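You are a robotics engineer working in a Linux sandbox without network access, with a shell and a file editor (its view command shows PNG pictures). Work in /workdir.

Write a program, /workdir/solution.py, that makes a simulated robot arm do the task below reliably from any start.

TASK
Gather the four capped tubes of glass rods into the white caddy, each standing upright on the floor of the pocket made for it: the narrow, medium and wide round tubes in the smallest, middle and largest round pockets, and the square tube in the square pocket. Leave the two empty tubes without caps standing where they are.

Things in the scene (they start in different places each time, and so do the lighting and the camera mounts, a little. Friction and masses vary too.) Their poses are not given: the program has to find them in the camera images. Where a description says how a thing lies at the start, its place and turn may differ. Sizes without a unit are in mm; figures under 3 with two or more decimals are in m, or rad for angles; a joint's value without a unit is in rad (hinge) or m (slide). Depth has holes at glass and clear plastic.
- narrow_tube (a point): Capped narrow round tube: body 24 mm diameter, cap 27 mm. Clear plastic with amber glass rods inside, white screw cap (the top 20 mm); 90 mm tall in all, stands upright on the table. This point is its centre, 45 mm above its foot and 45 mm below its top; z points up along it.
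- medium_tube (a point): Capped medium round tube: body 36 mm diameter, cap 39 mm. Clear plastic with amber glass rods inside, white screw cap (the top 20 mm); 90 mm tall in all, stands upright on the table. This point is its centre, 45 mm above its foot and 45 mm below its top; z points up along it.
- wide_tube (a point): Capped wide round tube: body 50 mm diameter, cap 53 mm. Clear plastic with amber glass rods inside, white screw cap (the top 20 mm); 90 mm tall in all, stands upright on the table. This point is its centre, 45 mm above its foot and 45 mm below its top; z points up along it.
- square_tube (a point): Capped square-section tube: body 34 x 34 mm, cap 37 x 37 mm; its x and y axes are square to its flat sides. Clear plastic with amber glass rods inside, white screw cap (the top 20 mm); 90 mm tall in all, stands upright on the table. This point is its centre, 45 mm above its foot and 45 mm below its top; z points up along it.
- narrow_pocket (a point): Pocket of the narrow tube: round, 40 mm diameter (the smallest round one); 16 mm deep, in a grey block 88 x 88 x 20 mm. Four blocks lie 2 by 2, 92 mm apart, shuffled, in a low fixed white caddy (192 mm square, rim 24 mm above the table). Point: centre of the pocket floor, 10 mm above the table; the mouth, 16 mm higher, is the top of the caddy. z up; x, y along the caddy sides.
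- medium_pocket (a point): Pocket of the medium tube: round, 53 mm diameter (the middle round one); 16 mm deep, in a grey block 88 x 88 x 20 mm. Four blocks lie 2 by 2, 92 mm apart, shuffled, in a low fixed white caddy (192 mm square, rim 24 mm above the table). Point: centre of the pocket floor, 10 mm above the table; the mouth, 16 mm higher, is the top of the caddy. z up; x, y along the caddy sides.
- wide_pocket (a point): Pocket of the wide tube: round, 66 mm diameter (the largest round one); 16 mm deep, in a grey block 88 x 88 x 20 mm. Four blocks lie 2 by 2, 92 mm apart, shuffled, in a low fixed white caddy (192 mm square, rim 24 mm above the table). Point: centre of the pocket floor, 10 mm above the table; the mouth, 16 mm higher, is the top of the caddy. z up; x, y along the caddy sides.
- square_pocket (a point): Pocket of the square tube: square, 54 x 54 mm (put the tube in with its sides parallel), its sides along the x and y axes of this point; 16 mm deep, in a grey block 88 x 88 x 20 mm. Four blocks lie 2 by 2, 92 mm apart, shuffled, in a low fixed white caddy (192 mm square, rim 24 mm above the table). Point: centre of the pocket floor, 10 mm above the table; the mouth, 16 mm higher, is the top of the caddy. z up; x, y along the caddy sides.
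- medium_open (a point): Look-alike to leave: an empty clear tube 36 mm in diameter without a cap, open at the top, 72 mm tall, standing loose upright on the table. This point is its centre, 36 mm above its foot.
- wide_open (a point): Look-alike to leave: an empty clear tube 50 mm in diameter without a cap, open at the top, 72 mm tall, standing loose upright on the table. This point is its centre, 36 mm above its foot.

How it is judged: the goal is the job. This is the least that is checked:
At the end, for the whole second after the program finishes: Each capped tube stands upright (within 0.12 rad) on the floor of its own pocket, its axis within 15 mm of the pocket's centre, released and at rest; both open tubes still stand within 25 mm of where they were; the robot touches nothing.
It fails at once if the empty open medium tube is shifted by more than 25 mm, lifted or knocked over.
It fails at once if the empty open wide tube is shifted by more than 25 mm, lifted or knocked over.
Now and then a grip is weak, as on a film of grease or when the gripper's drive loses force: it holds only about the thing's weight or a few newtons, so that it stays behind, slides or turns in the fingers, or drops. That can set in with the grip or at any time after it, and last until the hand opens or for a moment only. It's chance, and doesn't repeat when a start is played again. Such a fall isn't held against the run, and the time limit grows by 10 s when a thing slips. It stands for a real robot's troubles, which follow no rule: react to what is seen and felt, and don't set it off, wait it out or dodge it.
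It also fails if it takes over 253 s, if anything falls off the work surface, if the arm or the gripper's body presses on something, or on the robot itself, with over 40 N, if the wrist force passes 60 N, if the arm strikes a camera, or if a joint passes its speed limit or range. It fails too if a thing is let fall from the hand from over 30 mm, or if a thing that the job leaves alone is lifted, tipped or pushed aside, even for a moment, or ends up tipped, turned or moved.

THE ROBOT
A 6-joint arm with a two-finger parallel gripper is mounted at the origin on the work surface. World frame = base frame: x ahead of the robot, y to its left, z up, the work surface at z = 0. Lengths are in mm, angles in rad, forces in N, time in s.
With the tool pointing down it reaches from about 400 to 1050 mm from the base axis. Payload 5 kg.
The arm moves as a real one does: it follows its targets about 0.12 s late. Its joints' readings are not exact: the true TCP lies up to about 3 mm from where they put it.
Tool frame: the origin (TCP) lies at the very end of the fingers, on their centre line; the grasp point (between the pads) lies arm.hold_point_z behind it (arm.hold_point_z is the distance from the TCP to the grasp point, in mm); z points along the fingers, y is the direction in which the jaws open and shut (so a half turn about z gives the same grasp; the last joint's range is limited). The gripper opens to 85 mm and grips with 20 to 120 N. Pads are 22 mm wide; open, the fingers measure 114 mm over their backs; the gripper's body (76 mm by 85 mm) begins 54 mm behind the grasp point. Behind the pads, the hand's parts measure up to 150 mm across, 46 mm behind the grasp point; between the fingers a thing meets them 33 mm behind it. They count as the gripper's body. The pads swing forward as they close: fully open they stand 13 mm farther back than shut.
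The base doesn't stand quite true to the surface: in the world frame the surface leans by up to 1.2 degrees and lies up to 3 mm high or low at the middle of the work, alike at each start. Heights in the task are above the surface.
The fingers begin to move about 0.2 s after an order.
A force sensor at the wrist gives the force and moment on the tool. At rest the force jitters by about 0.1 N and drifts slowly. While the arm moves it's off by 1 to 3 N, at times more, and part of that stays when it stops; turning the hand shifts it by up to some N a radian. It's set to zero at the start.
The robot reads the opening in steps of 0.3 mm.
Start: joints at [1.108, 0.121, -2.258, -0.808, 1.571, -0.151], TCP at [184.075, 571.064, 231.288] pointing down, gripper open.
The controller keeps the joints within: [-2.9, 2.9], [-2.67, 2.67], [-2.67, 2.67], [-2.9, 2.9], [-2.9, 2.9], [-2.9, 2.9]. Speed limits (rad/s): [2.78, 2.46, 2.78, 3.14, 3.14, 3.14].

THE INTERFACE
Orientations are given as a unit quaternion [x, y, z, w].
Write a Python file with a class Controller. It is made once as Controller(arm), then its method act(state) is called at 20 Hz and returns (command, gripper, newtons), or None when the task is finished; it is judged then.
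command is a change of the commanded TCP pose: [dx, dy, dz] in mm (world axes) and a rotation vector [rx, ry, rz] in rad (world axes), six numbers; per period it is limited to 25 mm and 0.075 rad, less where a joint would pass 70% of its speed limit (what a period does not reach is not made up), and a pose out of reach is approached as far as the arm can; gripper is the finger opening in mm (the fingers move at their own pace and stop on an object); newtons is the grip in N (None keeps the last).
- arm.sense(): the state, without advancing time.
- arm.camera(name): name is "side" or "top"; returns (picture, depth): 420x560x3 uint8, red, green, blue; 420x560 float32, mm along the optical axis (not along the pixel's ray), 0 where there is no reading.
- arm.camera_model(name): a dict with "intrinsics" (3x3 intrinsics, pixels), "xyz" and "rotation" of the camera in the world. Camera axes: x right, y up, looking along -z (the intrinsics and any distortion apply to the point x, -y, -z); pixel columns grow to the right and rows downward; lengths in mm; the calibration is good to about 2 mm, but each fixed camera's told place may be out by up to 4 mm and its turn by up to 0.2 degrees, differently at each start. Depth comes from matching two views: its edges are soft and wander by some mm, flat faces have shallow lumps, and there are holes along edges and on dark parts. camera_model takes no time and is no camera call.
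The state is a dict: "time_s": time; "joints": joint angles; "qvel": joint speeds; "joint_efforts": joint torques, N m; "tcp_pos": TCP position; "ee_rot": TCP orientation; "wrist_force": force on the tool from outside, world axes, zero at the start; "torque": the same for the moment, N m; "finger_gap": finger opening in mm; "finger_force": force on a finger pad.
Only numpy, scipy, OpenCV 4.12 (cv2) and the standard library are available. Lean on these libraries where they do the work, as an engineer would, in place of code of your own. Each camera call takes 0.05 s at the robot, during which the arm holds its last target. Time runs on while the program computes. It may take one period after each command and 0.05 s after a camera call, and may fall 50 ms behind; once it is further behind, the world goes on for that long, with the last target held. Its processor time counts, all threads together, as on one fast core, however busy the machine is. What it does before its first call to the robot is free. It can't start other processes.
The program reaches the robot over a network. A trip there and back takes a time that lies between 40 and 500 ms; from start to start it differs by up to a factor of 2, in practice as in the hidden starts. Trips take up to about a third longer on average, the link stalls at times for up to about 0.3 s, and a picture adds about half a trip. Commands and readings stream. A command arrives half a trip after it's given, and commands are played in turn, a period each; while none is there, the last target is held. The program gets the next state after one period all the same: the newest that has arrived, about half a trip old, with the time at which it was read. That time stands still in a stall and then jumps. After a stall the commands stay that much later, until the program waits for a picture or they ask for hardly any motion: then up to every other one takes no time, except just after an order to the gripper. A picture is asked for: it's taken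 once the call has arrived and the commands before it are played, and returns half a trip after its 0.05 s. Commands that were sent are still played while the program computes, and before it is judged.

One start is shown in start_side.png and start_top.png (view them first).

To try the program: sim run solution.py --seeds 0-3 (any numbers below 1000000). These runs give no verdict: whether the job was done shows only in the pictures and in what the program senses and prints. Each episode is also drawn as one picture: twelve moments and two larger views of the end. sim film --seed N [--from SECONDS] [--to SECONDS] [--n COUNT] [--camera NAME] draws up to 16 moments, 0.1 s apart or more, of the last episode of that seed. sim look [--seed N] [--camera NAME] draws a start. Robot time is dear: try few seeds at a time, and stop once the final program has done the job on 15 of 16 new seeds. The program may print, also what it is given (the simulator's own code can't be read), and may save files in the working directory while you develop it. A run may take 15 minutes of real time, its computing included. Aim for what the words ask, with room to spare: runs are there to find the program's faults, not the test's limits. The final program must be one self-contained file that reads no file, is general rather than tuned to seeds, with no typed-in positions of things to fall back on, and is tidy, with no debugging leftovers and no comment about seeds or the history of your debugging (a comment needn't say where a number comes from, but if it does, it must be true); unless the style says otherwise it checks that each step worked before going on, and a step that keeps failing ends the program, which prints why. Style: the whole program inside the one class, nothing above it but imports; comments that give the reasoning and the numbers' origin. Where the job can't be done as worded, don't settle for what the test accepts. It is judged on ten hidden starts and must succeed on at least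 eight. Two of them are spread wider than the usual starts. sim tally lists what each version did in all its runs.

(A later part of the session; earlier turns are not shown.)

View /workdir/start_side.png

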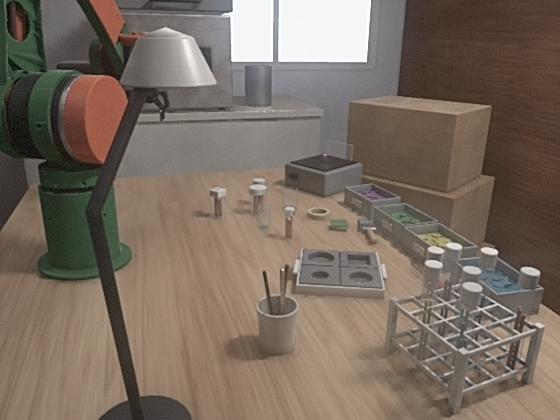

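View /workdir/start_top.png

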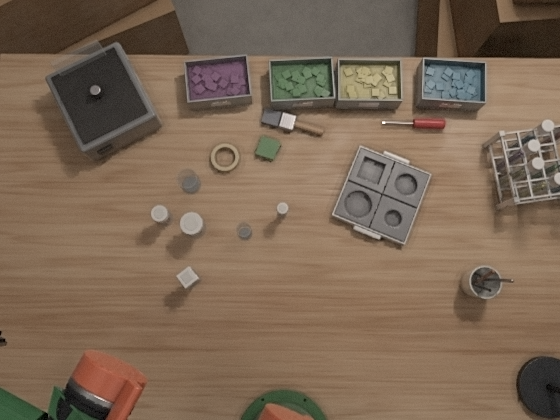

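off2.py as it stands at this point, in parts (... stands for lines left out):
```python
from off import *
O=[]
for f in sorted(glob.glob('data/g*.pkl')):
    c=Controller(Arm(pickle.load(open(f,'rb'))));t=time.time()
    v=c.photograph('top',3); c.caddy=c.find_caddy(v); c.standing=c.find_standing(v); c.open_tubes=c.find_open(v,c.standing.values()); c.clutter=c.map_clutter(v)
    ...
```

```bash
cd /workdir; cat > solution.py <<'E'
import itertools
from types import SimpleNamespace

import cv2
import numpy as np
from scipy import ndimage, optimize, sparse
from scipy.sparse import csgraph
from scipy.spatial.transform import Rotation


class Controller:
    """Stands the four capped tubes in their pockets of the caddy.

    The top camera finds everything. Two tubes are pinched where they stand, which shows how far the
    camera and the arm disagree. Then each tube is taken by its cap, carried low round the other things,
    set down by touch and checked with the top camera. The side camera shows how a tube hangs in the
    hand. A tube that shifts in the hand is put down and taken afresh; one that fell is stood up again.

    All places are in the table's frame (z = 0 on the surface), in mm. A hand pose is
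    (x, y, z, yaw, pitch): the grasp point, the heading of the tool's x axis, and the turn about the
    jaw axis, which always stays level. A positive pitch leans the hand's body towards its heading.
    The steps are generators that yield one command per period.
    """

    # Sizes from the task description. A tube's body is 3 mm slimmer than its cap.
    CAP = {"narrow": 27.0, "medium": 39.0, "wide": 53.0, "square": 37.0}
    POCKET = {"narrow": 40.0, "medium": 53.0, "wide": 66.0, "square": 54.0}
    OPEN_WIDTHS = (50.0, 36.0)
    TUBE_H, CAP_H, OPEN_H = 90.0, 20.0, 72.0
    FLOOR, MOUTH, RIM, CADDY, BLOCK_STEP = 10.0, 26.0, 24.0, 192.0, 92.0

    DT = 0.05
    GRIP_N = 20.0  # the least on offer: ample for tubes of about 1 N, and a jammed tube can give way
    HELD = 77.0  # grasp point above the foot: the pads cover the whole cap, with 12 mm to spare below
    LOW = 10.0  # the foot's height over bare table: glass should not be carried higher than it must
    TRAVEL_Z = 200.0  # a held tube's foot clears the tubes in the caddy (100 mm)
    TRIES = 6  # per tube; standing it up after a fall counts as a try
    CELL = 4.0  # the height map, which spans the arm's reach in front of the base
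    MAP_MIN, MAP_SHAPE = np.array([100.0, -720.0]), (230, 360)

    class Stuck(Exception):
        """The job cannot go on; the message says why."""

    def __init__(self, arm):
        self.arm = arm
        self.state = arm.sense()
        # Commands are increments, so the commanded TCP pose (world frame) is summed up here.
        self.pos = np.array(self.state["tcp_pos"], float)
        self.rot = Rotation.from_quat(self.state["ee_rot"])
        self.pose = self.park = None
        self.opening = 85.0
        self.lean = self.origin = None  # the table's frame in the world
        self.bias = np.zeros(3)  # arm's coordinates minus top camera's coordinates
        self.bias_rows, self.bias_values = [0.2 * np.eye(2)], [np.zeros(2)]  # a weak prior of no bias
        self.side_shift = np.zeros(2)  # pixels that bring the side camera into line with the top one
        self.floor_error = None  # how much higher than expected the last pocket floor was felt
        self.cells = self.grid(1)
        self.caddy = self.clutter = self.bare_height = self.roof = None
        self.open_tubes, self.standing, self.fallen = [], {}, {}
        self.steps = self.job()

    def act(self, state):
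        self.state = state
        try:
            return next(self.steps, None)
        except self.Stuck as why:
            print("Giving up:", why)
            return None

    # ---------------------------------------------------------------- geometry

    def grid(self, split):
        return np.moveaxis(np.indices(np.multiply(self.MAP_SHAPE, split)), 0, -1) * self.CELL / split + self.MAP_MIN

    def cell_of(self, xy):
        index = np.round((xy[..., :2] - self.MAP_MIN) / self.CELL).astype(int)
        return tuple(np.moveaxis(np.clip(index, 0, np.subtract(self.MAP_SHAPE, 1)), -1, 0))

    def spread(self, relief, radius):
        """The greatest height within the radius of each cell."""
        size = 2 * int(np.ceil(radius / self.CELL)) + 1
        return cv2.dilate(relief.astype(np.float32), cv2.getStructuringElement(cv2.MORPH_ELLIPSE, (size, size)))

    @staticmethod
    def spin(xy, yaw):
        c, s = np.cos(yaw), np.sin(yaw)
        return np.asarray(xy) @ np.array([[c, s], [-s, c]])

    @staticmethod
    def bearing(xy):
        return np.arctan2(xy[..., 1], xy[..., 0])

    @staticmethod
    def nearest_turn(yaw, wanted, period=np.pi):
        return wanted + (yaw - wanted + period / 2) % period - period / 2

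    @staticmethod
    def raised(pose, z):
        return np.r_[pose[:2], z, pose[3:]]

    @staticmethod
    def frame(yaw, tilt):
        """Axes, as columns, of an upright thing turned to the yaw and tipped towards it."""
        c, s, ct, st = np.cos(yaw), np.sin(yaw), np.cos(tilt), np.sin(tilt)
        return np.array([[c * ct, -s, c * st], [s * ct, c, s * st], [-st, 0.0, ct]])

    def outline(self, width, square=False, yaw=0.0):
        """48 points round a circle or along a square's sides, and their outward normals."""
        if square:
            side = np.c_[np.full(12, 0.5), np.linspace(-0.42, 0.42, 12)] * width
            turns = yaw + np.arange(4) * np.pi / 2
            return (np.vstack([self.spin(side, a) for a in turns]),
                    np.repeat(np.c_[np.cos(turns), np.sin(turns)], 12, 0))
        a = np.arange(48) * np.pi / 24
        normals = np.c_[np.cos(a), np.sin(a)]
        return normals * width / 2, normals

    @staticmethod
    def prism(foot, axes, width, levels, square=False):
        """Points on a tube's wall at the given distances from its foot."""
        a = (np.arange(4) + 0.5) * np.pi / 2 if square else np.arange(20) * np.pi / 10
        rim = np.c_[np.cos(a), np.sin(a)] * width / (np.sqrt(2) if square else 2)
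        return foot + np.c_[np.tile(rim, (len(levels), 1)), np.repeat(levels, len(a))] @ axes.T

    def span(self, kind):
        return self.CAP[kind] * (np.sqrt(2) if kind == "square" else 1)

    @staticmethod
    def in_work_area(xy):
        radius = np.linalg.norm(xy, axis=-1)
        return (xy[..., 0] > 130) & (radius > 280) & (radius < 950)

    def over_caddy(self, xy, margin=0.0):
        return abs(self.spin(xy - self.caddy.xy, -self.caddy.yaw)).max(-1) < self.CADDY / 2 + margin

    def pocket_offset(self, pocket, xy):
        """Distance from a pocket's centre, in the measure in which its wall lies at half its width."""
        local = self.spin(xy - self.caddy.pockets[pocket], -self.caddy.yaw)
        return abs(local).max(-1) if pocket == "square" else np.linalg.norm(local, axis=-1)

    def fits_in(self, kind, pocket, xy):
        """Whether a tube with its axis here can stand on that pocket's floor, allowing 3 mm of error."""
        return self.pocket_offset(pocket, xy) < (self.POCKET[pocket] - self.CAP[kind] + 3) / 2 + 3

    @staticmethod
    def polish(score, start, steps):
        """The local maximum of the score near the start, and its value."""
        simplex = np.vstack([start, start + np.diag(steps)])
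        fit = optimize.minimize(lambda p: -score(p), start, method="Nelder-Mead",
                                options={"initial_simplex": simplex, "xatol": 0.05, "fatol": 0.02, "maxfev": 350})
        return fit.x, -fit.fun

    # ----------------------------------------------------------------- cameras

    def photograph(self, name, frames):
        """A view in the table's frame. Averaged frames lose their noise and chance holes, but not those of glass."""
        shots = [self.arm.camera(name) for _ in range(frames)]
        model = self.arm.camera_model(name)
        depths = np.array([depth for _, depth in shots])
        count = (depths > 0).sum(0)
        depth = depths.sum(0) / np.maximum(count, 1)
        rgb = np.mean([picture for picture, _ in shots], 0)
        K = np.array(model["intrinsics"], float)
        if name == "side":
            K[:2, 2] += self.side_shift
        turn, eye = Rotation.from_quat(model["rotation"]), np.array(model["xyz"])
        v, u = np.indices(depth.shape)
        rays = np.dstack([(u - K[0, 2]) / K[0, 0], (K[1, 2] - v) / K[1, 1], -np.ones(u.shape)])
        if self.lean is None:
            plane = self.fit_table((rays * depth[..., None])[count > 0] @ turn.as_matrix().T + eye)
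            self.lean, self.origin = Rotation.from_rotvec([plane[1], -plane[0], 0]), np.array([0, 0, plane[2]])
        turn = (self.lean.inv() * turn).as_matrix()
        eye = self.lean.inv().apply(eye - self.origin)
        rays = rays @ turn.T
        # "white" is high on white plastic and low on the reddish wood, in shade as well.
        return SimpleNamespace(K=K, turn=turn, eye=eye, rays=rays, depth=depth, rgb=rgb, hole=count == 0,
                               height=np.where(count > 0, eye[2] + rays[..., 2] * depth, 0.0),
                               white=rgb[..., 2] - 0.5 * rgb[..., 0])

    def fit_table(self, points):
        """(a, b, c) of the plane z = ax + by + c, narrowing in on the points of the bare surface."""
        points = points[(abs(points[:, 2]) < 30) & self.in_work_area(points[:, :2])][::5]
        A = np.c_[points[:, :2], np.ones(len(points))]
        keep = np.ones(len(points), bool)
        for band in (12, 8, 5, 5, 5):
            plane = np.linalg.lstsq(A[keep], points[keep, 2], rcond=None)[0]
            keep = abs(A @ plane - points[:, 2]) < band
        return plane

    @staticmethod
    def project(view, points):
        p = (points - view.eye) @ view.turn
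        return np.stack([view.K[0, 2] - view.K[0, 0] * p[..., 0] / p[..., 2],
                         view.K[1, 2] + view.K[1, 1] * p[..., 1] / p[..., 2]], -1)

    @staticmethod
    def on_level(view, ray, z):
        return (view.eye + ray * ((z - view.eye[2]) / ray[..., 2:]))[..., :2]

    def sample(self, view, image, xy, z):
        """The image's values at the points xy of the level z."""
        uv = self.project(view, np.concatenate([xy, np.full(xy.shape[:-1] + (1,), z)], -1))
        return ndimage.map_coordinates(image, [uv[..., 1], uv[..., 0]], order=1, mode="nearest")

    def tube_pixels(self, view, margin, without=None):
        """Mask of the tubes whose places are known."""
        mask = np.zeros(view.hole.shape, np.uint8)
        for xy, width, top in self.columns(without):
            uv = self.project(view, self.prism(np.r_[xy, 0], np.eye(3), width + 2 * margin, (0, top + margin)))
            cv2.fillConvexPoly(mask, cv2.convexHull(np.round(uv).astype(np.int32)), 1)
        return mask > 0

    def cover(self, view, row_sums, points):
        """Sum of an image over the points' silhouette, given its running sums along the rows.

        Green's theorem turns it into a walk round the outline, which is quick and smooth enough to optimise.
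        """
        hull = cv2.convexHull(self.project(view, points).astype(np.float32))[:, 0]
        hull = np.vstack([hull, hull[:1]])
        along = np.r_[0, np.cumsum(np.linalg.norm(np.diff(hull, axis=0), axis=1))]
        u, v = (np.interp(np.linspace(0, along[-1], 241), along, c) for c in hull.T)
        sums = ndimage.map_coordinates(row_sums, [v[1::2], u[1::2] - 0.5], order=1, mode="nearest")
        return sums @ np.diff(v[::2])

    def glass_cover(self, view, row_sums, kind, foot, axes):
        """Sum over the clear part of a capped tube, less what its cap hides."""
        width, square, neck = self.CAP[kind] - 3, kind == "square", self.TUBE_H - self.CAP_H
        if (view.eye - foot) @ axes[:, 2] < neck:
            return self.cover(view, row_sums, self.prism(foot, axes, width, (0, neck), square))
        return (self.cover(view, row_sums, self.prism(foot, axes, width, (0, self.TUBE_H), square))
                - self.cover(view, row_sums, self.prism(foot, axes, width, (neck, self.TUBE_H), square)))

    def glass_evidence(self, view, kind, place):
        """Clear plastic leaves crisp holes in the depth. Other tubes, and things in front of the place, say nothing."""
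        in_front = ~view.hole & (view.depth < (view.eye - place) @ view.turn[:, 2] - 110) & (view.height > 40)
        mute = self.tube_pixels(view, 2, kind) | ndimage.binary_dilation(in_front, iterations=3)
        return np.where(mute, 0.0, np.where(view.hole, 1.0, -0.6))

    # ---------------------------------------------------------- finding things

    def find_caddy(self, view):
        """Found roughly by its relief, then exactly by its white rim, since edges in the depth wander."""
        relief = np.clip(self.sample(view, view.height, self.cells, self.MOUTH), 0, 50).astype(np.float32)
        half = 36  # cells: the turned caddy's corners just fit
        local = np.moveaxis(np.mgrid[-half:half + 1, -half:half + 1], 0, -1) * self.CELL
        matches = []
        for yaw in np.arange(0, np.pi / 2, 0.05):
            p = abs(self.spin(local, -yaw))
            pit = np.linalg.norm(p - self.BLOCK_STEP / 2, axis=-1) < self.POCKET["medium"] / 2
            model = np.where(p.max(-1) < self.CADDY / 2, np.where(pit, self.FLOOR, self.MOUTH), 0)
            match = cv2.matchTemplate(relief, model.astype(np.float32), cv2.TM_CCOEFF_NORMED,
                                      mask=(p.max(-1) < self.CADDY / 2 + 14).astype(np.float32))
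            match[~(match <= 1)] = 0  # flat patches divide by zero
            i, j = np.unravel_index(match.argmax(), match.shape)
            matches.append((match[i, j], *self.cells[i + half, j + half], yaw))
        quality, *rough = max(matches)
        if quality < 0.6:  # the caddy matches at about 0.8
            raise self.Stuck("the caddy is not in view")

        def rim_score(p):
            rim, normals = self.outline(self.CADDY - 3, True, p[2])
            inner, on, outer = (self.sample(view, view.white, p[:2] + rim + d * normals, self.RIM) for d in (-4, 0, 4))
            return np.mean(2 * on - inner - outer)

        starts = rough + np.mgrid[-6:7:2, -6:7:2, -0.05:0.06:0.025].reshape(3, -1).T
        pose, _ = self.polish(rim_score, max(starts, key=rim_score), [1, 1, 0.01])
        corners = np.array([[1, 1], [1, -1], [-1, 1], [-1, -1]])
        centres = pose[:2] + self.spin(corners * self.BLOCK_STEP / 2, pose[2])
        # A pocket's true outline is darker and deeper just inside than just outside.
        grey, fit = view.rgb.mean(-1), np.zeros((4, 4))
        for (i, kind), j in itertools.product(enumerate(self.POCKET), range(4)):
            rim, normals = self.outline(self.POCKET[kind], kind == "square", pose[2])
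            for image, reach, full_step in ((grey, 2, 15), (view.height, 4, 10)):
                step = (self.sample(view, image, centres[j] + rim + reach * normals, self.MOUTH)
                        - self.sample(view, image, centres[j] + rim - reach * normals, self.MOUTH))
                fit[i, j] += np.mean(np.clip(step / full_step, -1, 1))
        order = optimize.linear_sum_assignment(-fit)[1]
        return SimpleNamespace(xy=pose[:2], yaw=pose[2], pockets=dict(zip(self.POCKET, centres[order])))

    def fit_cap(self, view, kind, guess, z):
        """Lays the outline of the cap's top on the colour edge."""
        square, away = kind == "square", guess - view.eye[:2]

        def score(centres, yaw):
            rim, normals = self.outline(self.CAP[kind], square, yaw)
            # Towards the camera the top borders on the cap's own white side, so that edge counts less.
            weight = np.where(normals @ away > -60, 1.0, 0.3)
            rim = rim + centres[..., None, :]
            step = (self.sample(view, view.white, rim - 2 * normals, z)
                    - self.sample(view, view.white, rim + 2 * normals, z))
            return (np.sign(step) * np.sqrt(abs(step))) @ weight / weight.sum()

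        centres = guess + np.mgrid[-9:9.1:1.5, -9:9.1:1.5].reshape(2, -1).T
        yaws = np.arange(0, np.pi / 2, 0.1) if square else [0.0]
        table = np.array([score(centres, yaw) for yaw in yaws])
        i, j = np.unravel_index(table.argmax(), table.shape)
        best, value = self.polish(lambda p: score(p[:2], p[2] * square), np.r_[centres[j], yaws[i]], [1, 1, 0.05])
        return SimpleNamespace(kind=kind, xy=best[:2], yaw=best[2] * square, top=z, score=value)

    def find_standing(self, view):
        """Caps are small islands 90 mm above what they stand on; their outlines tell which is which."""
        labels, _ = ndimage.label(view.height > 60)
        fits = {}
        for blob, box in enumerate(ndimage.find_objects(labels)):
            mask = labels[box] == blob + 1
            if not 25 < mask.sum() < 700:
                continue
            top = np.percentile(view.height[box][mask], 75)
            xy = self.on_level(view, view.rays[box][mask].mean(0), top)
            if not self.in_work_area(xy) or (self.clutter is not None and self.clutter[self.cell_of(xy)] > 60):
                continue
            base = 0.0 if not self.over_caddy(xy) else self.FLOOR if top < 108 else self.MOUTH
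            area = mask.sum() * ((view.eye[2] - top) / view.K[0, 0]) ** 2
            for i, kind in enumerate(self.CAP):
                width = np.sqrt(area if kind == "square" else area * 4 / np.pi)
                if abs(width - self.CAP[kind]) > 9 or abs(top - base - self.TUBE_H) > 8:
                    continue
                tube = self.fit_cap(view, kind, xy, base + self.TUBE_H)
                # Parts of a rack can look like a cap, but they don't stand free.
                ring = tube.xy + self.outline(self.span(kind) + 30)[0]
                crowded = self.sample(view, 1.0 * (view.hole | (view.height > 45)), ring, tube.top).mean()
                tube.score -= 5 * max(crowded - 0.4, 0)
                fits[i, blob] = tube
        gain = np.zeros((4, labels.max() + 4))
        for pair, tube in fits.items():
            gain[pair] = max(tube.score - 2, 0)  # a true cap scores from about 3.5 in deep shade up to 7
        tubes = [fits[pair] for pair in zip(*optimize.linear_sum_assignment(-gain)) if gain[pair] > 0]
        # A cap at pocket height but off every pocket belongs to a leaning tube.
        return {t.kind: t for t in tubes if t.top != self.FLOOR + self.TUBE_H
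                or any(self.fits_in(t.kind, pocket, t.xy) for pocket in self.POCKET)}

    def find_open(self, view):
        """(place, width) of the open tubes: holes in the depth at all levels of a wall, and none beside it."""
        fine, hole = self.grid(2), view.hole.astype(np.float32)
        glass = np.mean([self.sample(view, hole, fine, z) for z in (6, 26, 46, 66)], 0)
        radius = np.hypot(*np.mgrid[-18:19, -18:19]) * self.CELL / 2
        free = self.in_work_area(fine)
        for tube in self.standing.values():
            free &= np.linalg.norm(fine - tube.xy, axis=-1) > self.CAP[tube.kind] / 2 + 15
        found = []
        for width in self.OPEN_WIDTHS:
            wall, beside = (abs(radius - width / 2 - d) < 1.2 for d in (-1, 7))
            score = cv2.filter2D(glass, -1, wall / wall.sum() - beside / beside.sum()) * free
            best = np.unravel_index(score.argmax(), score.shape)
            if score[best] < 0.25:  # an open tube in full view scores 0.6 to 0.8
                raise self.Stuck("an open tube is not in view, so no path is known to be safe")
            found.append((fine[best], width))
            free &= np.linalg.norm(fine - fine[best], axis=-1) > width / 2 + 15
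        return found

    def map_clutter(self, view):
        """Heights of everything but the tubes and the arm."""
        height = cv2.medianBlur(self.bare_height.astype(np.float32), 3)
        # Thin things drown in the depth's lumps, so whatever differs from the table's colour counts too.
        tint = cv2.GaussianBlur(view.rgb[..., 2] / (view.rgb[..., 0] + 1), (0, 0), 0.7)
        flat = abs(height) < 7
        odd = flat & (abs(tint - np.median(tint[flat])) > 0.13)
        seen = ((height > 7) | odd) & ~view.hole & ~self.tube_pixels(view, 10) & ~ndimage.maximum_filter(height > 280, 15)
        relief = np.zeros(self.MAP_SHAPE)
        places = self.on_level(view, view.rays[seen], height[seen, None])
        np.maximum.at(relief, self.cell_of(places), np.maximum(height[seen], 20.0))  # depth flattens small things
        relief[[0, -1]] = relief[:, [0, -1]] = 0  # what lies off the map has piled up on its border
        relief[self.over_caddy(self.cells, 2)] = self.MOUTH
        return relief

    def align_side_camera(self):
        """Shifts the side picture until the six tubes stand where the top camera saw them."""
        view = self.photograph("side", 1)
        # The cameras err independently, so the table's true height is best taken midway between them.
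        points = (view.eye + view.rays * view.depth[..., None])[~view.hole]
        self.bias[2] = self.fit_table(points) @ np.r_[self.caddy.xy[0], 0, 1] / 2
        row_sums, centre = np.cumsum(np.where(view.hole, 1.0, -1.0), 1), view.K[:2, 2].copy()

        def score(shift):
            view.K[:2, 2] = centre + shift
            return (sum(self.glass_cover(view, row_sums, t.kind, np.r_[t.xy, 0], self.frame(t.yaw, 0))
                        for t in self.standing.values())
                    + sum(self.cover(view, row_sums, self.prism(np.r_[xy, 0], np.eye(3), width, (0, self.OPEN_H)))
                          for xy, width in self.open_tubes))

        starts = np.mgrid[-4:5:2.0, -4:5:2.0].reshape(2, -1).T
        self.side_shift, _ = self.polish(score, max(starts, key=score), [1, 1])

    def find_fallen(self, kind, top, side):
        """Fits a lying or leaning tube to its silhouettes in both cameras, starting from each new lump."""
        square, radius = kind == "square", self.CAP[kind] / 2
        cap_level = self.TUBE_H - self.CAP_H / 2
        lump = (top.height - self.bare_height > 10) & (top.height < 135) & ~self.tube_pixels(top, 8, kind)
        lump = ndimage.binary_opening(lump & (top.rgb[..., 2] > 0.75 * top.rgb[..., 0]), iterations=2)
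        lump_sums = np.cumsum(np.where(lump, 1.0, np.where(top.hole, 0.0, -0.6)), 1)
        ground = self.MOUTH * self.over_caddy(self.cells, -4)
        for pocket, width in self.POCKET.items():
            ground[self.pocket_offset(pocket, self.cells) < width / 2 + 4] = self.FLOOR
        labels, count = ndimage.label(lump)
        found = []
        for mask in sorted((labels == i + 1 for i in range(count)), key=lambda m: -m.sum())[:6]:
            peak = np.percentile(top.height[mask], 90)
            z = max(peak - radius, radius)
            cap = np.r_[self.on_level(top, top.rays[mask].mean(0), z), z]
            if not self.in_work_area(cap[:2]):
                continue
            glass = [(view, np.cumsum(self.glass_evidence(view, kind, cap), 1)) for view in (top, side)]

            def score(p):
                """p: the cap's centre, the heading it points to, the tilt from upright. In pixels explained."""
                axes = self.frame(p[3], p[4])
                foot = p[:3] - cap_level * axes[:, 2]
                lid = self.prism(foot, axes, 2 * radius, (self.TUBE_H - self.CAP_H, self.TUBE_H), square)
                wall = np.vstack([lid, self.prism(foot, axes, 2 * radius - 3, (0, 18, 36, 54), square)])
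                sunk = max((ground[self.cell_of(wall)] - wall[:, 2]).max(), 0)
                return (sum(self.glass_cover(view, sums, kind, foot, axes) for view, sums in glass)
                        + self.cover(top, lump_sums, lid) - 3 * max(abs(lid[:, 2].max() - 2 - peak) - 3, 0) - 6 * sunk)

            starts = [np.r_[cap, heading, tilt] for heading in np.arange(16) * np.pi / 8
                      for tilt in (0.35, 0.8, 1.2, np.pi / 2, 1.9)]
            best = max(starts, key=score)
            for _ in range(2):
                best, value = self.polish(score, best, [4, 4, 4, 0.15, 0.15])
            found.append((value, best))
        value, p = max(found, key=lambda f: f[0], default=(0, None))
        if value < 2.5 * self.CAP[kind]:  # well under half the pixels the tube fills in the top view alone
            return None
        heading, tilt = (p[3], p[4]) if p[4] > 0 else (p[3] + np.pi, -p[4])
        return SimpleNamespace(kind=kind, cap=p[:3], heading=heading, tilt=tilt)

    def find_held(self, kind, hang):
        """How the tube hangs now: its foot from the grasp point along (heading, -, up), and its tilt.

        Between flat pads it can only slide and turn about the jaw axis. What the side camera cannot
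        see is taken to be as expected (hang, upright).
        """
        view, grasp, yaw = self.photograph("side", 1), self.pose[:3], self.pose[3]
        evidence = self.glass_evidence(view, kind, grasp)
        # The dark fingers leave holes too, so only what lies below their tips counts.
        reach = np.linalg.norm(grasp[:2] - view.eye[:2]) / np.linalg.norm(view.rays[..., :2], axis=-1)
        evidence[view.eye[2] + reach * view.rays[..., 2] > grasp[2] - 36] = 0
        row_sums = np.cumsum(evidence, 1)

        def score(p):
            axes = self.frame(yaw, p[2])
            wall = self.prism(grasp + axes @ (hang + [p[0], 0, p[1]]), axes, self.CAP[kind] - 3,
                              (0, self.TUBE_H), kind == "square")
            return self.cover(view, row_sums, wall) - 0.8 * (abs(p[0]) + abs(p[1])) - 30 * abs(p[2])

        starts = np.mgrid[-8:9:8, -24:7:6, -1:1.01:0.125].reshape(3, -1).T
        p, value = self.polish(score, max(starts, key=score), [2, 2, 0.05])
        foot = self.frame(0, p[2]) @ (hang + [p[0], 0, p[1]])
        # A pixel is about 3 mm: less than that, or a fit that is hardly better, is no shift.
        if (abs(foot - hang).max() < 4.5 and abs(p[2]) < 0.1) or value - score(np.zeros(3)) < 6:
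            return None
        return foot, p[2]

    # ---------------------------------------------------------------- planning

    def columns(self, without=None):
        """The tubes as upright columns (place, width, top); a fallen one makes a row of them."""
        columns = [(xy, width, self.OPEN_H) for xy, width in self.open_tubes]
        columns += [(t.xy, self.span(t.kind), t.top) for t in self.standing.values() if t.kind != without]
        for t in self.fallen.values():
            if t.kind != without:
                line = t.cap - np.outer(np.arange(0, 81, 16), self.frame(t.heading, t.tilt)[:, 2])
                columns += [(p[:2], self.span(t.kind), p[2] + self.span(t.kind) / 2) for p in line]
        return columns

    def obstacles(self, without=None):
        relief = self.clutter.copy()
        for xy, width, top in self.columns(without):
            inside = np.linalg.norm(self.cells - xy, axis=-1) < width / 2 + 1
            relief[inside] = np.maximum(relief[inside], top)
        return relief

    def solid_points(self, relief, xy):
        """Points that fill the obstacles within the hand's length of a place."""
        near = np.linalg.norm(self.cells - xy, axis=-1) < 220
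        near &= (relief > 0) & (np.indices(relief.shape).sum(0) % 2 == 0)
        layers = [np.c_[self.cells[near & (relief > d)], relief[near & (relief > d)] - d] for d in range(0, 200, 10)]
        return np.vstack(layers + [np.r_[xy, -500.0]])

    def hand_room(self, points, pose, opening):
        """Least distance from the hand to the points and to the table."""
        axes = self.frame(pose[3], pose[4])
        x, y, back = ((points - pose[:3]) @ axes).T
        room = np.inf
        # Half sizes and extent behind the grasp point of pads, links, knuckles, body and flange:
        # the gripper's stated sizes, with generous estimates for the rest.
        for half_x, half_y, start, end in ((11, opening / 2 + 15, -self.arm.hold_point_z, 20),
                                           (20, opening / 2 + 30, 20, 42), (20, 75, 42, 90),
                                           (38, 43, 54, 150), (50, 50, 130, 280)):
            gaps = np.maximum([abs(x) - half_x, abs(y) - half_y, np.maximum(start - back, back - end)], 0)
            lowest = pose[2] + start * axes[2, 2] - half_x * abs(axes[2, 0])
            room = min(room, np.linalg.norm(gaps, axis=0).min(), lowest)
        return room

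    def to_world(self, pose):
        """TCP position and orientation for one pose or a stack of them."""
        rot = self.lean * Rotation.from_euler("ZYX", np.stack([pose[..., 3], pose[..., 4], np.pi + 0 * pose[..., 4]], -1))
        return self.lean.apply(pose[..., :3] + self.bias) + self.origin + rot.apply([0, 0, self.arm.hold_point_z]), rot

    def reachable(self, poses):
        """Whether the arm takes all these poses inside its joint ranges and clear of the things below it.

        The lengths were fitted to the arm's own joint and TCP readings: shoulder 349.1 high, upper arm 415.6,
        forearm 413.3, then from the knuckle a link of 257.5, set 90.3 to the left, and 231.5 to the TCP.
        Within about 470 mm of the base the elbow folds to its limit unless the tool is pitched inwards.
        """
        pos, rot = self.to_world(np.atleast_2d(poses))
        tool_x, _, tool_z = np.moveaxis(rot.as_matrix(), -1, 0)
        wrist = pos - 231.5 * tool_z
        base = self.bearing(wrist) - np.arcsin(90.3 / np.maximum(np.hypot(*wrist[:, :2].T), 91))
        ahead, left = np.c_[np.cos(base), np.sin(base), 0 * base], np.c_[-np.sin(base), np.cos(base), 0 * base]
        link = np.cross(tool_z, left)
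        link /= np.linalg.norm(link, axis=1, keepdims=True)
        knuckle = wrist - 257.5 * link
        out = (knuckle * ahead).sum(1)
        elbow = 2 * np.arccos(np.minimum(np.hypot(out, knuckle[:, 2] - 349.1) / (415.6 + 413.3), 1))
        last = np.arctan2((tool_x * np.cross(tool_z, link)).sum(1), (tool_x * link).sum(1))
        in_range = (elbow > 0.5) & (elbow < 2.62) & (abs(last) < 2.75) & (out > 150)
        # Keep the wrist from folding onto the forearm, and from lining up with the knuckle's axis.
        unfolded = (link[:, 2] < 0.5) & (abs((tool_z * left).sum(1)) < 0.88)
        # Radii of the housings, judged from the pictures and rounded up.
        parts = [(wrist, 55), ((wrist + knuckle) / 2, 55)] + [(knuckle - d * left, 75) for d in (0, 90, 160)]
        clear = [part[:, 2] - radius > self.roof[self.cell_of(part)] for part, radius in parts]
        return np.all([in_range, unfolded, *clear])

    def backed_off(self, pose):
        """Back along the fingers, far enough for their tips to clear a cap."""
        return np.r_[pose[:3] + 52 * self.frame(pose[3], pose[4])[:, 2], pose[3:]]

    def can_visit(self, pose):
        outside = self.backed_off(pose)
        return self.reachable(np.vstack([pose, np.linspace(outside, self.raised(outside, self.TRAVEL_Z), 4)]))

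    def arc(self, a, b):
        """Poses at travel height round the base from above a to above b, bulging out where the arm needs it."""
        t = np.linspace(0, 1, 20)
        arc = np.linspace(a, b, len(t))
        angle = np.linspace(self.bearing(a), self.bearing(b), len(t))
        radius = np.linspace(np.hypot(*a[:2]), np.hypot(*b[:2]), len(t))
        arc[:, 2] = np.maximum(arc[:, 2], self.TRAVEL_Z)
        for bulge in (0, 25, 50, 100, 150, 220):
            arc[:, :2] = (radius + bulge * np.sin(np.pi * t) ** 0.7)[:, None] * np.c_[np.cos(angle), np.sin(angle)]
            if self.reachable(arc[1:-1]):
                return arc
        return None

    def grasps(self, tube, opening):
        """(room, pose) of each way to take a standing tube by its cap."""
        points = self.solid_points(self.obstacles(tube.kind), tube.xy)
        yaws = tube.yaw + np.arange(2) * np.pi / 2 if tube.kind == "square" else np.arange(12) * np.pi / 12
        z = tube.top - self.TUBE_H + self.HELD
        poses = [np.r_[tube.xy, z, self.nearest_turn(yaw, self.bearing(tube.xy)), pitch]
                 for yaw in yaws for pitch in (0, 0.15, 0.3, 0.45, 0.6, 0.75)]
        return [(self.hand_room(points, pose, opening), pose) for pose in poses if self.can_visit(pose)]

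    def route(self, kind, start, goal):
        """The cheapest way for a held tube: its points, the foot's height, and where it could be put down."""
        relief = self.obstacles(kind)
        # What lies under the tube, under the fingertips (54 mm above the foot) and under the knuckles (100 mm).
        under = np.maximum.reduce([self.spread(relief, self.span(kind) / 2 + 10),
                                   self.spread(relief, self.CAP[kind] / 2 + 26) - 54, self.spread(relief, 85) - 100])
        # More is left over things than over the table, so a tube that slid down to the table still clears them.
        need = np.where(under > 0, under + self.LOW + 5, self.LOW)
        # Tolls: on height, on passing tall things, most of all the open tubes, and on the cramped zone by the base.
        toll = 1 + self.spread(need, 8) / 10 + 6 * np.exp(-ndimage.distance_transform_edt(relief < 50) * self.CELL / 60)
        for xy, _ in self.open_tubes:
            toll += 20 * np.exp(-(np.linalg.norm(self.cells - xy, axis=-1) / 90) ** 2)
        radius = np.linalg.norm(self.cells, axis=-1)
        toll = (toll + np.maximum(440 - radius, 0) / 15 + np.maximum(radius - 800, 0) / 5)[::2, ::2]
        ids = np.arange(toll.size).reshape(toll.shape)
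        moves = np.array([[0, 1], [1, 0], [1, 1], [1, -1]])
        source = np.tile(ids[:-1, 1:-1].ravel(), (4, 1))
        target = source + (moves @ [toll.shape[1], 1])[:, None]
        cost = (toll.flat[source] + toll.flat[target]) * np.linalg.norm(moves, axis=1)[:, None]
        graph = sparse.csr_matrix((cost.ravel(), (source.ravel(), target.ravel())), (toll.size, toll.size))
        first, last = (ids[tuple(i // 2 for i in self.cell_of(p))] for p in (start, goal))
        onward = csgraph.dijkstra(graph, directed=False, indices=last, return_predecessors=True)[1]
        chain = [first]
        while chain[-1] != last:
            chain.append(onward[chain[-1]])
        path = np.vstack([start, self.cells[::2, ::2].reshape(-1, 2)[chain[1:-1]], goal])
        padded = np.pad(path, ((8, 8), (0, 0)), "reflect", reflect_type="odd")  # keeps the ends in place
        path = ndimage.gaussian_filter1d(padded, 2, axis=0)[8:-8]
        along = np.r_[0, np.cumsum(np.linalg.norm(np.diff(path, axis=0), axis=1))]
        need = need[self.cell_of(path)]
        # Ramps reach each height 12 mm early.
        foot = (need - 0.8 * np.maximum(abs(along[:, None] - along) - 12, 0)).max(1)
        return path, foot, need <= self.LOW

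    def plan_delivery(self, tube):
        """The grasp with the most room and least pitch from which the arm can carry the tube to its pocket."""
        kind, pocket = tube.kind, self.caddy.pockets[tube.kind]
        path, foot, bare = self.route(kind, tube.xy, pocket)
        points = self.solid_points(self.obstacles(kind), pocket)
        swing, share = self.bearing(path) - self.bearing(tube.xy), np.linspace(0, 1, len(path))
        opening, plans = self.CAP[kind] + 20, []
        for room, pick in self.grasps(tube, opening):
            # The hand turns with the base, and a square tube further until its sides match the pocket's.
            yaw = pick[3] + swing[-1]
            square_on = self.nearest_turn(self.caddy.yaw, yaw, np.pi / 2) - yaw
            for extra in square_on + np.array([-1, 0, 1]) * np.pi / 2 if kind == "square" else [0.0]:
                carry = np.c_[path, foot + self.HELD, pick[3] + swing + share * extra, np.full(len(path), pick[4])]
                place = self.raised(carry[-1], self.FLOOR + self.HELD)
                least = min(room, self.hand_room(points, place, opening), 16)
                if least > 2 and self.reachable(carry) and self.can_visit(place):
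                    # With the heading along the arm, the side camera sees a turn in the fingers broadside.
                    merit = least - 10 * pick[4] - abs(extra) + 3 * np.cos(place[3] - self.bearing(pocket))
                    plans.append((merit, self.deliver(tube, opening, pick, carry, bare)))
        return max(plans, key=lambda plan: plan[0], default=(0, None))[1]

    def fallen_grasps(self, tube):
        """Ways to take a fallen tube by its cap, best first, as (opening, pose, tilt along the hand's heading)."""
        points = self.solid_points(self.obstacles(tube.kind), tube.cap[:2])
        options = []
        for lean in np.arange(-0.6, min(tube.tilt, 1.0) + 0.01, 0.15):
            # The hand is lifted off the ground, but the pads must still reach 5 mm below the cap's centre.
            depth = self.arm.hold_point_z * np.cos(lean) + 11 * abs(np.sin(lean))
            tries = [(self.CAP[tube.kind] + spare, np.r_[tube.cap + [0, 0, lift], tube.heading, lean])
                     for lift in np.linspace(0, depth - 5, 5) for spare in (24, 12)]
            rooms = [self.hand_room(points, pose, opening) for opening, pose in tries]
            merits = [min(room, 8) - 0.1 * (pose[2] - tube.cap[2]) + 0.1 * opening for room, (opening, pose) in zip(rooms, tries)]
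            best = int(np.argmax(merits))
            opening, pose = tries[best]
            # Half a turn of the hand gives the same grasp. Sharing the turn to upright evenly keeps both pitches small.
            for sign in (1, -1):
                yaw = self.nearest_turn(tube.heading + (sign < 0) * np.pi, self.bearing(tube.cap), 2 * np.pi)
                pick = np.r_[pose[:3], yaw, sign * lean]
                if rooms[best] > 1.5 and self.can_visit(pick) and self.arc(self.pose, self.backed_off(pick)) is not None:
                    options.append((merits[best] - 5 * abs(lean - tube.tilt / 2), opening, pick, sign * tube.tilt))
        return [option[1:] for option in sorted(options, key=lambda option: -option[0])]

    def plan_righting(self, tube):
        """Takes a fallen tube and stands it on a free spot, by pitching the hand about the jaw axis.

        If the arm cannot lean far enough towards the cap for that, the tube is laid down with its cap
        pointing away from the base, from where it can.
        """
        kind, relief = tube.kind, self.obstacles(tube.kind)
        free = ndimage.distance_transform_edt(relief == 0) * self.CELL
        radius = np.linalg.norm(self.cells, axis=-1)
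        merit = np.minimum(free, 110) - 0.15 * np.linalg.norm(self.cells - self.caddy.xy, axis=-1)
        merit[(free < 50) | (radius < 400) | (radius > 720) | (abs(self.bearing(self.cells)) > 0.9)] = -np.inf
        spots = []
        while len(spots) < 8 and np.isfinite(merit.max()):
            spot = self.cells.reshape(-1, 2)[merit.argmax()]
            spots.append((spot, self.solid_points(relief, spot)))
            merit[np.linalg.norm(self.cells - spot, axis=-1) < 60] = -np.inf
        grasps = self.fallen_grasps(tube)
        turns = (0, 0.4, -0.4, 0.8, -0.8, 1.2, -1.2, 1.6, -1.6)
        for upright, (opening, pick, tilt), turn, (spot, points) in itertools.product((True, False), grasps, turns, spots):
            end_tilt = 0.0 if upright else np.sign(tilt) * np.pi / 2
            pitch = pick[4] + end_tilt - tilt
            if abs(pitch) > 1.25 or (not upright and (abs(turn) > 1 or free[self.cell_of(spot)] < 70)):
                continue
            # The cap's centre from the grasp point, once the hand has pitched.
            cap = self.frame(0, end_tilt - tilt) @ [0, 0, tube.cap[2] - pick[2]]
            level = self.TUBE_H - self.CAP_H / 2 if upright else self.CAP[kind] / 2
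            # Upright, the hand should lean away from the base; lying, the cap should point that way.
            yaw = self.bearing(spot) + turn + np.pi * ((pitch if upright else tilt) < 0)
            yaw = self.nearest_turn(yaw, self.bearing(spot), 2 * np.pi)
            centre = spot if upright else spot + 35 * np.sign(tilt) * self.spin([1, 0], yaw)
            place = np.r_[centre - self.spin(cap[:2], yaw), level - cap[2], yaw, pitch]
            if not self.can_visit(place) or self.hand_room(points, place, opening) < (10 if upright else 1):
                continue
            arc = self.arc(pick, place)
            if (arc is not None and self.reachable(np.r_[np.linspace(pick, arc[0], 5), np.linspace(arc[-1], place, 5)])
                    and self.arc(self.backed_off(place), self.park) is not None):
                hang = cap - [0, 0, level] if upright else None
                return self.stand_up(kind, opening, pick, arc, place, hang)
        return None

    # ------------------------------------------------------------------ moving

    def sensed_point(self):
        """Where the readings put the grasp point."""
        grasp = self.state["tcp_pos"] - Rotation.from_quat(self.state["ee_rot"]).apply([0, 0, self.arm.hold_point_z])
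        return self.lean.inv().apply(grasp - self.origin) - self.bias

    def order(self, pose):
        pos, rot = self.to_world(pose)
        step = np.r_[pos - self.pos, (rot * self.rot.inv()).as_rotvec()]
        self.pose, self.pos, self.rot = pose, pos, rot
        return step, self.opening, self.GRIP_N

    def hold(self):
        return np.zeros(6), self.opening, self.GRIP_N

    def pushed(self, limit):
        """A test for the wrist force having changed by more than the limit from now."""
        rest = np.array(self.state["wrist_force"])
        return lambda: np.linalg.norm(self.state["wrist_force"] - rest) > limit

    def move(self, poses, speed, stop=lambda: False, settle=True):
        """Streams a path at the speed (mm/s), rounding its corners. False if the stop test cut it short."""
        poses = np.vstack([self.pose, poses])
        steps = np.diff(poses, axis=0)
        spans = np.maximum(np.linalg.norm(steps[:, :3], axis=1) / speed,
                           np.linalg.norm(steps[:, 3:], axis=1) / min(speed / 100 + 0.1, 0.9))
        times = np.r_[0, np.cumsum(spans + 1e-6)]
        blend = 4 if speed > 30 else 1
        ticks = np.arange(-blend, times[-1] / self.DT + blend + 1) * self.DT
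        track = np.column_stack([np.interp(ticks, times, column) for column in poses.T])
        for pose in ndimage.uniform_filter1d(track, 2 * blend + 1, axis=0, mode="nearest")[1:]:
            yield self.order(pose)
            if stop():
                return False
        return (yield from self.settle(stop)) if settle else True

    def settle(self, stop=lambda: False):
        """Waits for the readings, which come late, to show the arm at rest on its target."""
        for _ in range(3):
            for _ in range(round(2.5 / self.DT)):  # several times the longest trip with a stall
                if stop():
                    return False
                if np.linalg.norm(self.state["tcp_pos"] - self.pos) < 1.5 and abs(self.state["qvel"]).max() < 0.02:
                    return True
                yield self.hold()
            # The controller dropped part of a step: count from where the arm really is.
            self.pos, self.rot = np.array(self.state["tcp_pos"]), Rotation.from_quat(self.state["ee_rot"])
            yield self.order(self.pose)
        raise self.Stuck("the arm does not get to where it is sent")

    def travel(self, goal):
        """Up, round the base and down to the goal, with an empty hand."""
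        arc = self.arc(self.pose, goal)
        if arc is None:
            raise self.Stuck("there is no way to the next place within the arm's reach")
        if not (yield from self.move(np.vstack([arc, goal]), 350, self.pushed(25))):
            raise self.Stuck("the hand ran into something that the cameras had not shown")

    def fingers(self, opening):
        """Orders an opening and waits until the fingers have moved and stood still for 0.2 s."""
        self.opening = opening
        gap, since = self.state["finger_gap"], np.inf
        for _ in range(round(2.5 / self.DT)):
            yield self.hold()
            if abs(self.state["finger_gap"] - gap) > 1:
                gap, since = self.state["finger_gap"], self.state["time_s"]
            if self.state["time_s"] > since + 0.2 and (abs(gap - opening) < 2 or self.state["finger_force"] > 0.5):
                return

    # ---------------------------------------------------------------- handling

    def is_empty(self, kind):
        return self.state["finger_gap"] < self.CAP[kind] - 7

    def is_weak(self):
        return self.state["finger_force"] < self.GRIP_N / 2

    def take(self, kind, opening, pose):
        """Closes the fingers on a cap. True if they hold something of its width firmly."""
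        self.opening = opening
        yield from self.travel(self.backed_off(pose))
        if not (yield from self.move(pose, 40, self.pushed(6))):
            print(f"The fingers met something on their way to the {kind} tube.")
            return False
        for _ in range(2):
            # Ordered only a little past the cap, the fingers still show by closing that the tube has gone.
            yield from self.fingers(self.CAP[kind] - 12)
            if not self.CAP[kind] - 4.5 < self.state["finger_gap"] < self.span(kind) + 3:
                print(f"The fingers missed the {kind} tube.")
                return False
            if not self.is_weak():
                return True
            print(f"The grip on the {kind} tube is weak; gripping again.")
            yield from self.fingers(opening)
        return False

    def let_go(self, opening):
        yield from self.fingers(opening)
        if self.state["finger_gap"] < opening - 6:
            yield from self.fingers(opening)
            if self.state["finger_gap"] < opening - 6:
                raise self.Stuck("the fingers do not open")
        yield from self.move(self.backed_off(self.pose), 90, settle=False)

    def touch_down(self, place, doubt):
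        """Lowers the hand to within the doubt (mm) of the place, then creeps on. The height felt, or None.

        Contact builds about 20 N per mm and the arm stops up to a second late, hence the slow creep.
        """
        touch = self.pushed(3)
        if (yield from self.move(self.raised(place, min(place[2] + doubt, self.pose[2])), 15, touch)):
            touch = self.pushed(1.5)
            if (yield from self.move(self.raised(place, place[2] - doubt - 2), 1.6, touch)):
                return None
        felt = self.sensed_point()[2]
        yield self.order(self.raised(place, felt))
        return felt

    def set_down(self, kind, spot, hang, hover):
        """Stands the held tube on the spot (x, y, z). True if it hung as expected and was felt to land there.

        hang is the expected foot from the grasp point; hover is the foot's height above the spot at which
        it may be moved sideways.
        """
        place = np.r_[spot - self.frame(self.pose[3], 0) @ hang, self.pose[3:]]
        as_expected = np.array_equal(hang, [0, 0, -self.HELD])
        for _ in range(2):
            shifted = self.find_held(kind, hang)
            if shifted is None:
                break
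            foot, tilt = shifted
            print(f"The {kind} tube hangs {np.linalg.norm(foot - hang):.0f} mm and {tilt:.2f} rad off; allowing for it.")
            as_expected = False
            points = self.solid_points(self.obstacles(kind), spot[:2])
            for share in (1, 0.75, 0.5, 0.25, 0):
                hang = self.frame(0, -share * tilt) @ foot
                place = np.r_[spot - self.frame(self.pose[3], 0) @ hang, self.pose[3], self.pose[4] - share * tilt]
                place[2] += self.CAP[kind] / 2 * abs(np.sin((1 - share) * tilt))  # a tilted foot lands on its edge
                if self.can_visit(place) and self.hand_room(points, place, self.CAP[kind] + 20) > 2:
                    break
            z = place[2] + hover
            yield from self.move([self.raised(self.pose, max(z, self.pose[2])), self.raised(place, z)], 40)
            if share < 1 or self.is_empty(kind):
                break
        if self.is_empty(kind):
            return False
        in_pocket = as_expected and spot[2] == self.FLOOR
        known = in_pocket and self.floor_error is not None
        expected = place[2] + (self.floor_error if known else 0)
        felt = yield from self.touch_down(self.raised(place, expected), 2 if known else 4 if as_expected else 6)
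        if felt is not None and felt > expected + 9 and spot[2] == self.FLOOR:
            print(f"The {kind} tube stopped {felt - expected:.0f} mm above the pocket's floor.")
            return (yield from self.feel_for_pocket(place, felt))
        landed = felt is not None and abs(felt - expected) < 4
        if landed and in_pocket:
            self.floor_error = felt - place[2]
        return landed and as_expected

    def feel_for_pocket(self, place, felt):
        """The foot is on the pocket's edge: tries to either side along the heading, the way a tube can shift."""
        for shift in (9, -9, 0):
            beside = place + np.r_[self.spin([shift, 0], place[3]), 0, 0, 0]
            if self.can_visit(beside):
                yield from self.move([self.raised(self.pose, felt + 4), self.raised(beside, felt + 4)], 25)
                if (yield from self.touch_down(self.raised(beside, felt - 1), 2.5)) is None:
                    yield from self.touch_down(self.raised(beside, felt - 16), 4)
                    break
        return False

    def deliver(self, tube, opening, pick, carry, bare):
        """Carries a standing tube to its pocket. Returns what can be learnt about the bias, if all went well."""
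        kind, hang, notes = tube.kind, np.array([0, 0, -self.HELD]), []
        print(f"Taking the {kind} tube to its pocket.")
        if (yield from self.take(kind, opening, pick)):
            gap, bump = self.state["finger_gap"], self.pushed(8)

            def slipping():
                return self.is_weak() or abs(self.state["finger_gap"] - gap) > 2

            # First only just off the ground: a tube that stays behind shows there and is left standing.
            if (not (yield from self.move(self.raised(pick, pick[2] + self.LOW), 40, slipping))
                    or self.find_held(kind, hang)):
                print(f"The {kind} tube did not come up properly.")
                yield from self.set_down(kind, pick[:3] + hang, hang, self.LOW)
            elif (yield from self.move(carry, 110, lambda: slipping() or bump())):
                if (yield from self.set_down(kind, np.r_[carry[-1, :2], self.FLOOR], hang, 28)):
                    notes.append((kind, pick[3], self.pose))
            else:
                print(f"The {kind} tube slipped or touched something on the way.")
                yield from self.put_aside(kind, pick, carry, bare, bump())
        yield from self.let_go(opening if not self.is_empty(kind) else self.opening)
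        return notes

    def put_aside(self, kind, pick, carry, bare, bumped):
        """Stands a badly held tube on the nearest safe point of its route; after a bump, on one behind it."""
        if self.is_empty(kind):
            return
        here = np.linalg.norm(carry[:, :2] - self.pose[:2], axis=1).argmin()
        hit = np.linalg.norm(carry[:, :2] - self.sensed_point()[:2], axis=1).argmin()
        end = len(carry) - 1
        stops = [0] + [i for i in range(1, end + 1) if (bare[i] or i == end) and not (bumped and i > hit - 3)]
        stop = min(stops, key=lambda i: abs(i - here))
        way = carry[np.linspace(here, stop, abs(stop - here) + 1).round().astype(int)]
        if bumped or stop != here:
            way = way + [0, 0, 5, 0, 0]
        if (yield from self.move(way, 70, lambda: self.is_empty(kind))):
            ground = pick[2] - self.HELD if stop == 0 else self.FLOOR if stop == end else 0.0
            yield from self.set_down(kind, np.r_[carry[stop, :2], ground], np.array([0, 0, -self.HELD]),
                                     self.pose[2] - self.HELD - ground)

    def stand_up(self, kind, opening, pick, arc, place, hang):
        """Moves a fallen tube to a free spot: upright, with its foot at hang, or lying if hang is None."""
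        print(f"The {kind} tube has fallen; " + ("turning it round." if hang is None else "standing it up."))
        if (yield from self.take(kind, opening, pick)):
            def lost():
                return self.is_empty(kind)

            if ((yield from self.move(self.raised(pick, pick[2] + 30), 50, lost, settle=False))
                    and (yield from self.move(np.vstack([arc, self.raised(place, place[2] + 22)]), 170, lost))):
                if hang is None:
                    yield from self.touch_down(self.raised(place, place[2] + 2), 5)
                else:
                    yield from self.set_down(kind, place[:3] + self.frame(place[3], 0) @ hang, hang, 15)
        yield from self.let_go(opening if not self.is_empty(kind) else self.opening)
        return []

    # ----------------------------------------------------------------- the job

    def survey(self):
        """Finds everything, from the start pose, in which the arm is out of the top camera's way."""
        view = self.photograph("top", 3)
        heading = self.bearing(Rotation.from_quat(self.state["ee_rot"]).apply([1, 0, 0]))
        self.pose = self.park = np.r_[self.sensed_point(), heading, 0]
        self.caddy = self.find_caddy(view)
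        self.standing = self.find_standing(view)
        if len(self.standing) < len(self.CAP):
            self.roof = np.zeros(self.MAP_SHAPE)
            yield from self.park_further()
            view = self.photograph("top", 3)
            self.standing = self.find_standing(view)
        if len(self.standing) < len(self.CAP):
            raise self.Stuck(f"only these capped tubes are in view: {', '.join(self.standing)}")
        self.open_tubes = self.find_open(view)
        self.bare_height = np.where(self.tube_pixels(view, 10) & ~self.over_caddy(self.on_level(view, view.rays, self.MOUTH)),
                                    0.0, view.height)
        self.clutter = self.map_clutter(view)
        self.roof = self.spread(self.obstacles(), 70)
        self.align_side_camera()

    def park_further(self):
        """Swings the arm further aside, in case it hides a tube."""
        self.park = np.r_[self.spin(self.park[:2], 0.3), self.park[2], self.park[3] + 0.3, 0]
        yield from self.travel(self.park)

    def look(self):
        """Parks the arm and finds the capped tubes again, standing or not."""
        yield from self.travel(self.park)
        for attempt in range(2):
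            top = self.photograph("top", 2 + attempt)
            self.standing, self.fallen = self.find_standing(top), {}
            missing = [kind for kind in self.CAP if kind not in self.standing]
            side = self.photograph("side", 2) if missing else None
            for kind in sorted(missing, key=self.CAP.get, reverse=True):
                if tube := self.find_fallen(kind, top, side):
                    self.fallen[kind] = tube
            if len(self.fallen) == len(missing):
                break
            if self.bearing(self.park) < 1.4:
                yield from self.park_further()
        self.roof = self.spread(self.obstacles(), 70)

    def learn_bias(self, notes):
        """Each note is (tube, yaw at the grip, pose at the release); the tube's place now shows the bias.

        The fingers centre a tube along the jaw axis, while along the heading it keeps its offset. So it
        misses the place of release by (h_release h_grip^T - I) (true bias - bias used), h being the headings.
        """
        for kind, grip_yaw, pose in notes:
            if kind in self.standing and np.linalg.norm(miss := self.standing[kind].xy - pose[:2]) < 16:
                rows = np.outer(self.spin([1, 0], pose[3]), self.spin([1, 0], grip_yaw)) - np.eye(2)
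                self.bias_rows.append(rows)
                self.bias_values.append(miss + rows @ self.bias[:2])
        self.bias[:2] = np.linalg.lstsq(np.vstack(self.bias_rows), np.concatenate(self.bias_values), rcond=None)[0]

    def calibrate(self):
        """Pinches two tubes crosswise: camera and arm may disagree by more than a pocket's 8 mm of play."""
        spare = 30  # the bias is still unknown, so the fingers come down wide
        options = [(min(room, 18) - 10 * pose[4] + 0.1 * self.CAP[kind], kind, pose)
                   for kind, tube in self.standing.items()
                   for room, pose in self.grasps(tube, self.CAP[kind] + spare) if room > 8 and pose[4] < 0.5]
        pairs = [(a, b) for a, b in itertools.combinations(options, 2) if a[1] != b[1]]
        pair = max(pairs, default=options[:1], key=lambda p: min(p[0][0], p[1][0]) + 0.1 * (p[0][0] + p[1][0])
                   + 20 * abs(np.sin(p[0][2][3] - p[1][2][3])))
        notes = []
        for _, kind, pose in sorted(pair, key=lambda option: -self.bearing(option[2])):
            if (yield from self.take(kind, self.CAP[kind] + spare, pose)):
                notes.append((kind, pose[3], pose))
            yield from self.let_go(self.CAP[kind] + spare)
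        yield from self.look()
        self.learn_bias(notes)

    def is_seated(self, kind):
        tube = self.standing.get(kind)
        return tube is not None and tube.top == self.FLOOR + self.TUBE_H and self.fits_in(kind, kind, tube.xy)

    def next_plan(self, todo):
        """Fallen tubes first, then the nearest to the caddy, which clears the way for those behind it."""
        for kind in todo:
            if kind in self.fallen and (plan := self.plan_righting(self.fallen[kind])):
                return kind, plan
        if lost := [kind for kind in todo if kind not in self.standing and kind not in self.fallen]:
            raise self.Stuck(f"the {lost[0]} tube is nowhere to be seen")
        tubes = [self.standing[kind] for kind in todo if kind in self.standing]
        for tube in sorted(tubes, key=lambda t: (not self.over_caddy(t.xy), np.linalg.norm(t.xy - self.caddy.xy))):
            if plan := self.plan_delivery(tube):
                return tube.kind, plan
        raise self.Stuck(f"the hand has no room or reach for the {todo[0]} tube")

    def job(self):
        yield from self.survey()
        yield from self.calibrate()
        tries = dict.fromkeys(self.CAP, 0)
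        while todo := [kind for kind in self.CAP if not self.is_seated(kind)]:
            kind, plan = self.next_plan(todo)
            if tries[kind] == self.TRIES:
                raise self.Stuck(f"the {kind} tube is still not in its pocket after {self.TRIES} tries")
            tries[kind] += 1
            notes = yield from plan
            yield from self.look()
            self.learn_bias(notes)
        misses = [f"{kind} {np.linalg.norm(t.xy - self.caddy.pockets[kind]):.1f}" for kind, t in self.standing.items()]
        print("All four tubes stand in their pockets; mm off centre:", ", ".join(misses))
E
cat >> devtail.py <<'E'
    def find_held(s,kind,hang):
        po=s.polish; out=[]
        def p2(sc,a,b):
            r=po(sc,a,b); out.append((r[0].round(2),round(r[1],1),round(sc(np.zeros(3)),1))); return r
        s.polish=p2; r=super().find_held(kind,hang); del s.polish
        print('  held',round(s.state['time_s'],1),out[0]); return r
    def touch_down(s,place,doubt):
        r=yield from super().touch_down(place,doubt); print('  touch',round(s.state['time_s'],1),None if r is None else round(r-place[2],1),doubt); return r
    def find_fallen(s,kind,a,b):
        r=super().find_fallen(kind,a,b); print('  fallen',round(s.state['time_s'],1),r); return r
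    def calibrate(s):
        yield from super().calibrate(); print('  bias',s.bias.round(1),s.side_shift.round(1),s.state['time_s'])
E
cat > off3.py <<'E'
from off import *
for f in sorted(glob.glob('data/g*.pkl')):
    c=Controller(Arm(pickle.load(open(f,'rb'))));t=time.time()
    list(c.survey()); print(round(time.time()-t,2),c.bias,c.side_shift,{k:round(x.score,1) for k,x in c.standing.items()})
    for k,x in c.standing.items():
        t=time.time();p=c.plan_delivery(x);print('  ',k,round(time.time()-t,2),p and p.gi_frame.f_locals['pick'])
    v=c.photograph('side',1);print(c.cover(v,np.cumsum(np.ones(v.hole.shape),1),c.prism(np.r_[500,0,0],np.eye(3),30,(0,70))))
E
python3 off3.py
```

```text
3.21 [0.   0.   1.64] [-0.34 -0.19] {'narrow': np.float64(5.9), 'medium': np.float64(5.9), 'wide': np.float64(6.0), 'square': np.float64(6.8)}
   narrow 0.28 [588.82 136.57  77.     0.26   0.3 ]
   medium 0.21 [423.37  98.23  77.     0.26   0.3 ]
   wide 0.26 [463.   438.56  77.     0.79   0.6 ]
   square 0.14 [489.31 337.81  77.     0.01   0.6 ]
294.43681032282996
3.18 [ 0.    0.   -1.47] [0.28 0.37] {'narrow': np.float64(5.6), 'medium': np.float64(4.7), 'wide': np.float64(5.1), 'square': np.float64(5.2)}
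   narrow 0.34 [639.7  113.01  77.     0.26   0.  ]
   medium 0.29 [387.07 403.65  77.     0.79   0.3 ]
   wide 0.24 [421.32 -39.14  77.     0.     0.3 ]
   square 0.23 [508.   250.76  77.     1.11   0.3 ]
300.7810301264483
2.47 [0.   0.   1.32] [2.74 0.13] {'narrow': np.float64(5.6), 'medium': np.float64(5.1), 'wide': np.float64(4.8), 'square': np.float64(4.0)}
   narrow 0.2 [497.67 246.42  77.     0.79   0.  ]
   medium 0.22 [509.47 161.8   77.     0.     0.  ]
   wide 0.15 [448.31 105.64  77.     0.26   0.3 ]
   square 0.09 [380.34 279.08  77.     0.41   0.45]
296.9453023706856
3.09 [ 0.    0.   -0.08] [-1.15 -0.18] {'narrow': np.float64(5.2), 'medium': np.float64(5.3), 'wide': np.float64(5.2), 'square': np.float64(5.8)}
   narrow 0.33 [539.16 221.55  77.     0.26   0.  ]
   medium 0.42 [680.13 247.8   77.     0.26   0.  ]
   wide 0.34 [461.76 229.52  77.    -0.26   0.  ]
   square 0.16 [493.89 130.74  77.     1.01   0.  ]
294.8307853686458
2.97 [0.   0.   0.18] [ 0.14 -0.86] {'narrow': np.float64(4.1), 'medium': np.float64(5.3), 'wide': np.float64(5.7), 'square': np.float64(5.1)}
   narrow 0.3 [358.26 298.14  77.     0.79   0.15]
   medium 0.47 [568.24 346.99  77.     0.52   0.  ]
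   wide 0.39 [661.66   9.63  77.     0.     0.  ]
   square 0.1 [621.82 232.62  77.     0.04   0.  ]
286.5498013289265
1.84 [0.   0.   1.22] [ 0.28 -1.21] {'narrow': np.float64(5.6), 'medium': np.float64(5.1), 'wide': np.float64(5.6), 'square': np.float64(5.7)}
   narrow 0.34 [531.78 255.94  77.     0.79   0.  ]
   medium 0.31 [450.24 248.8   77.     0.52   0.45]
   wide 0.33 [628.5  103.5   77.     0.26   0.15]
   square 0.16 [544.02 162.64  77.     0.52   0.  ]
294.31553310124593
```

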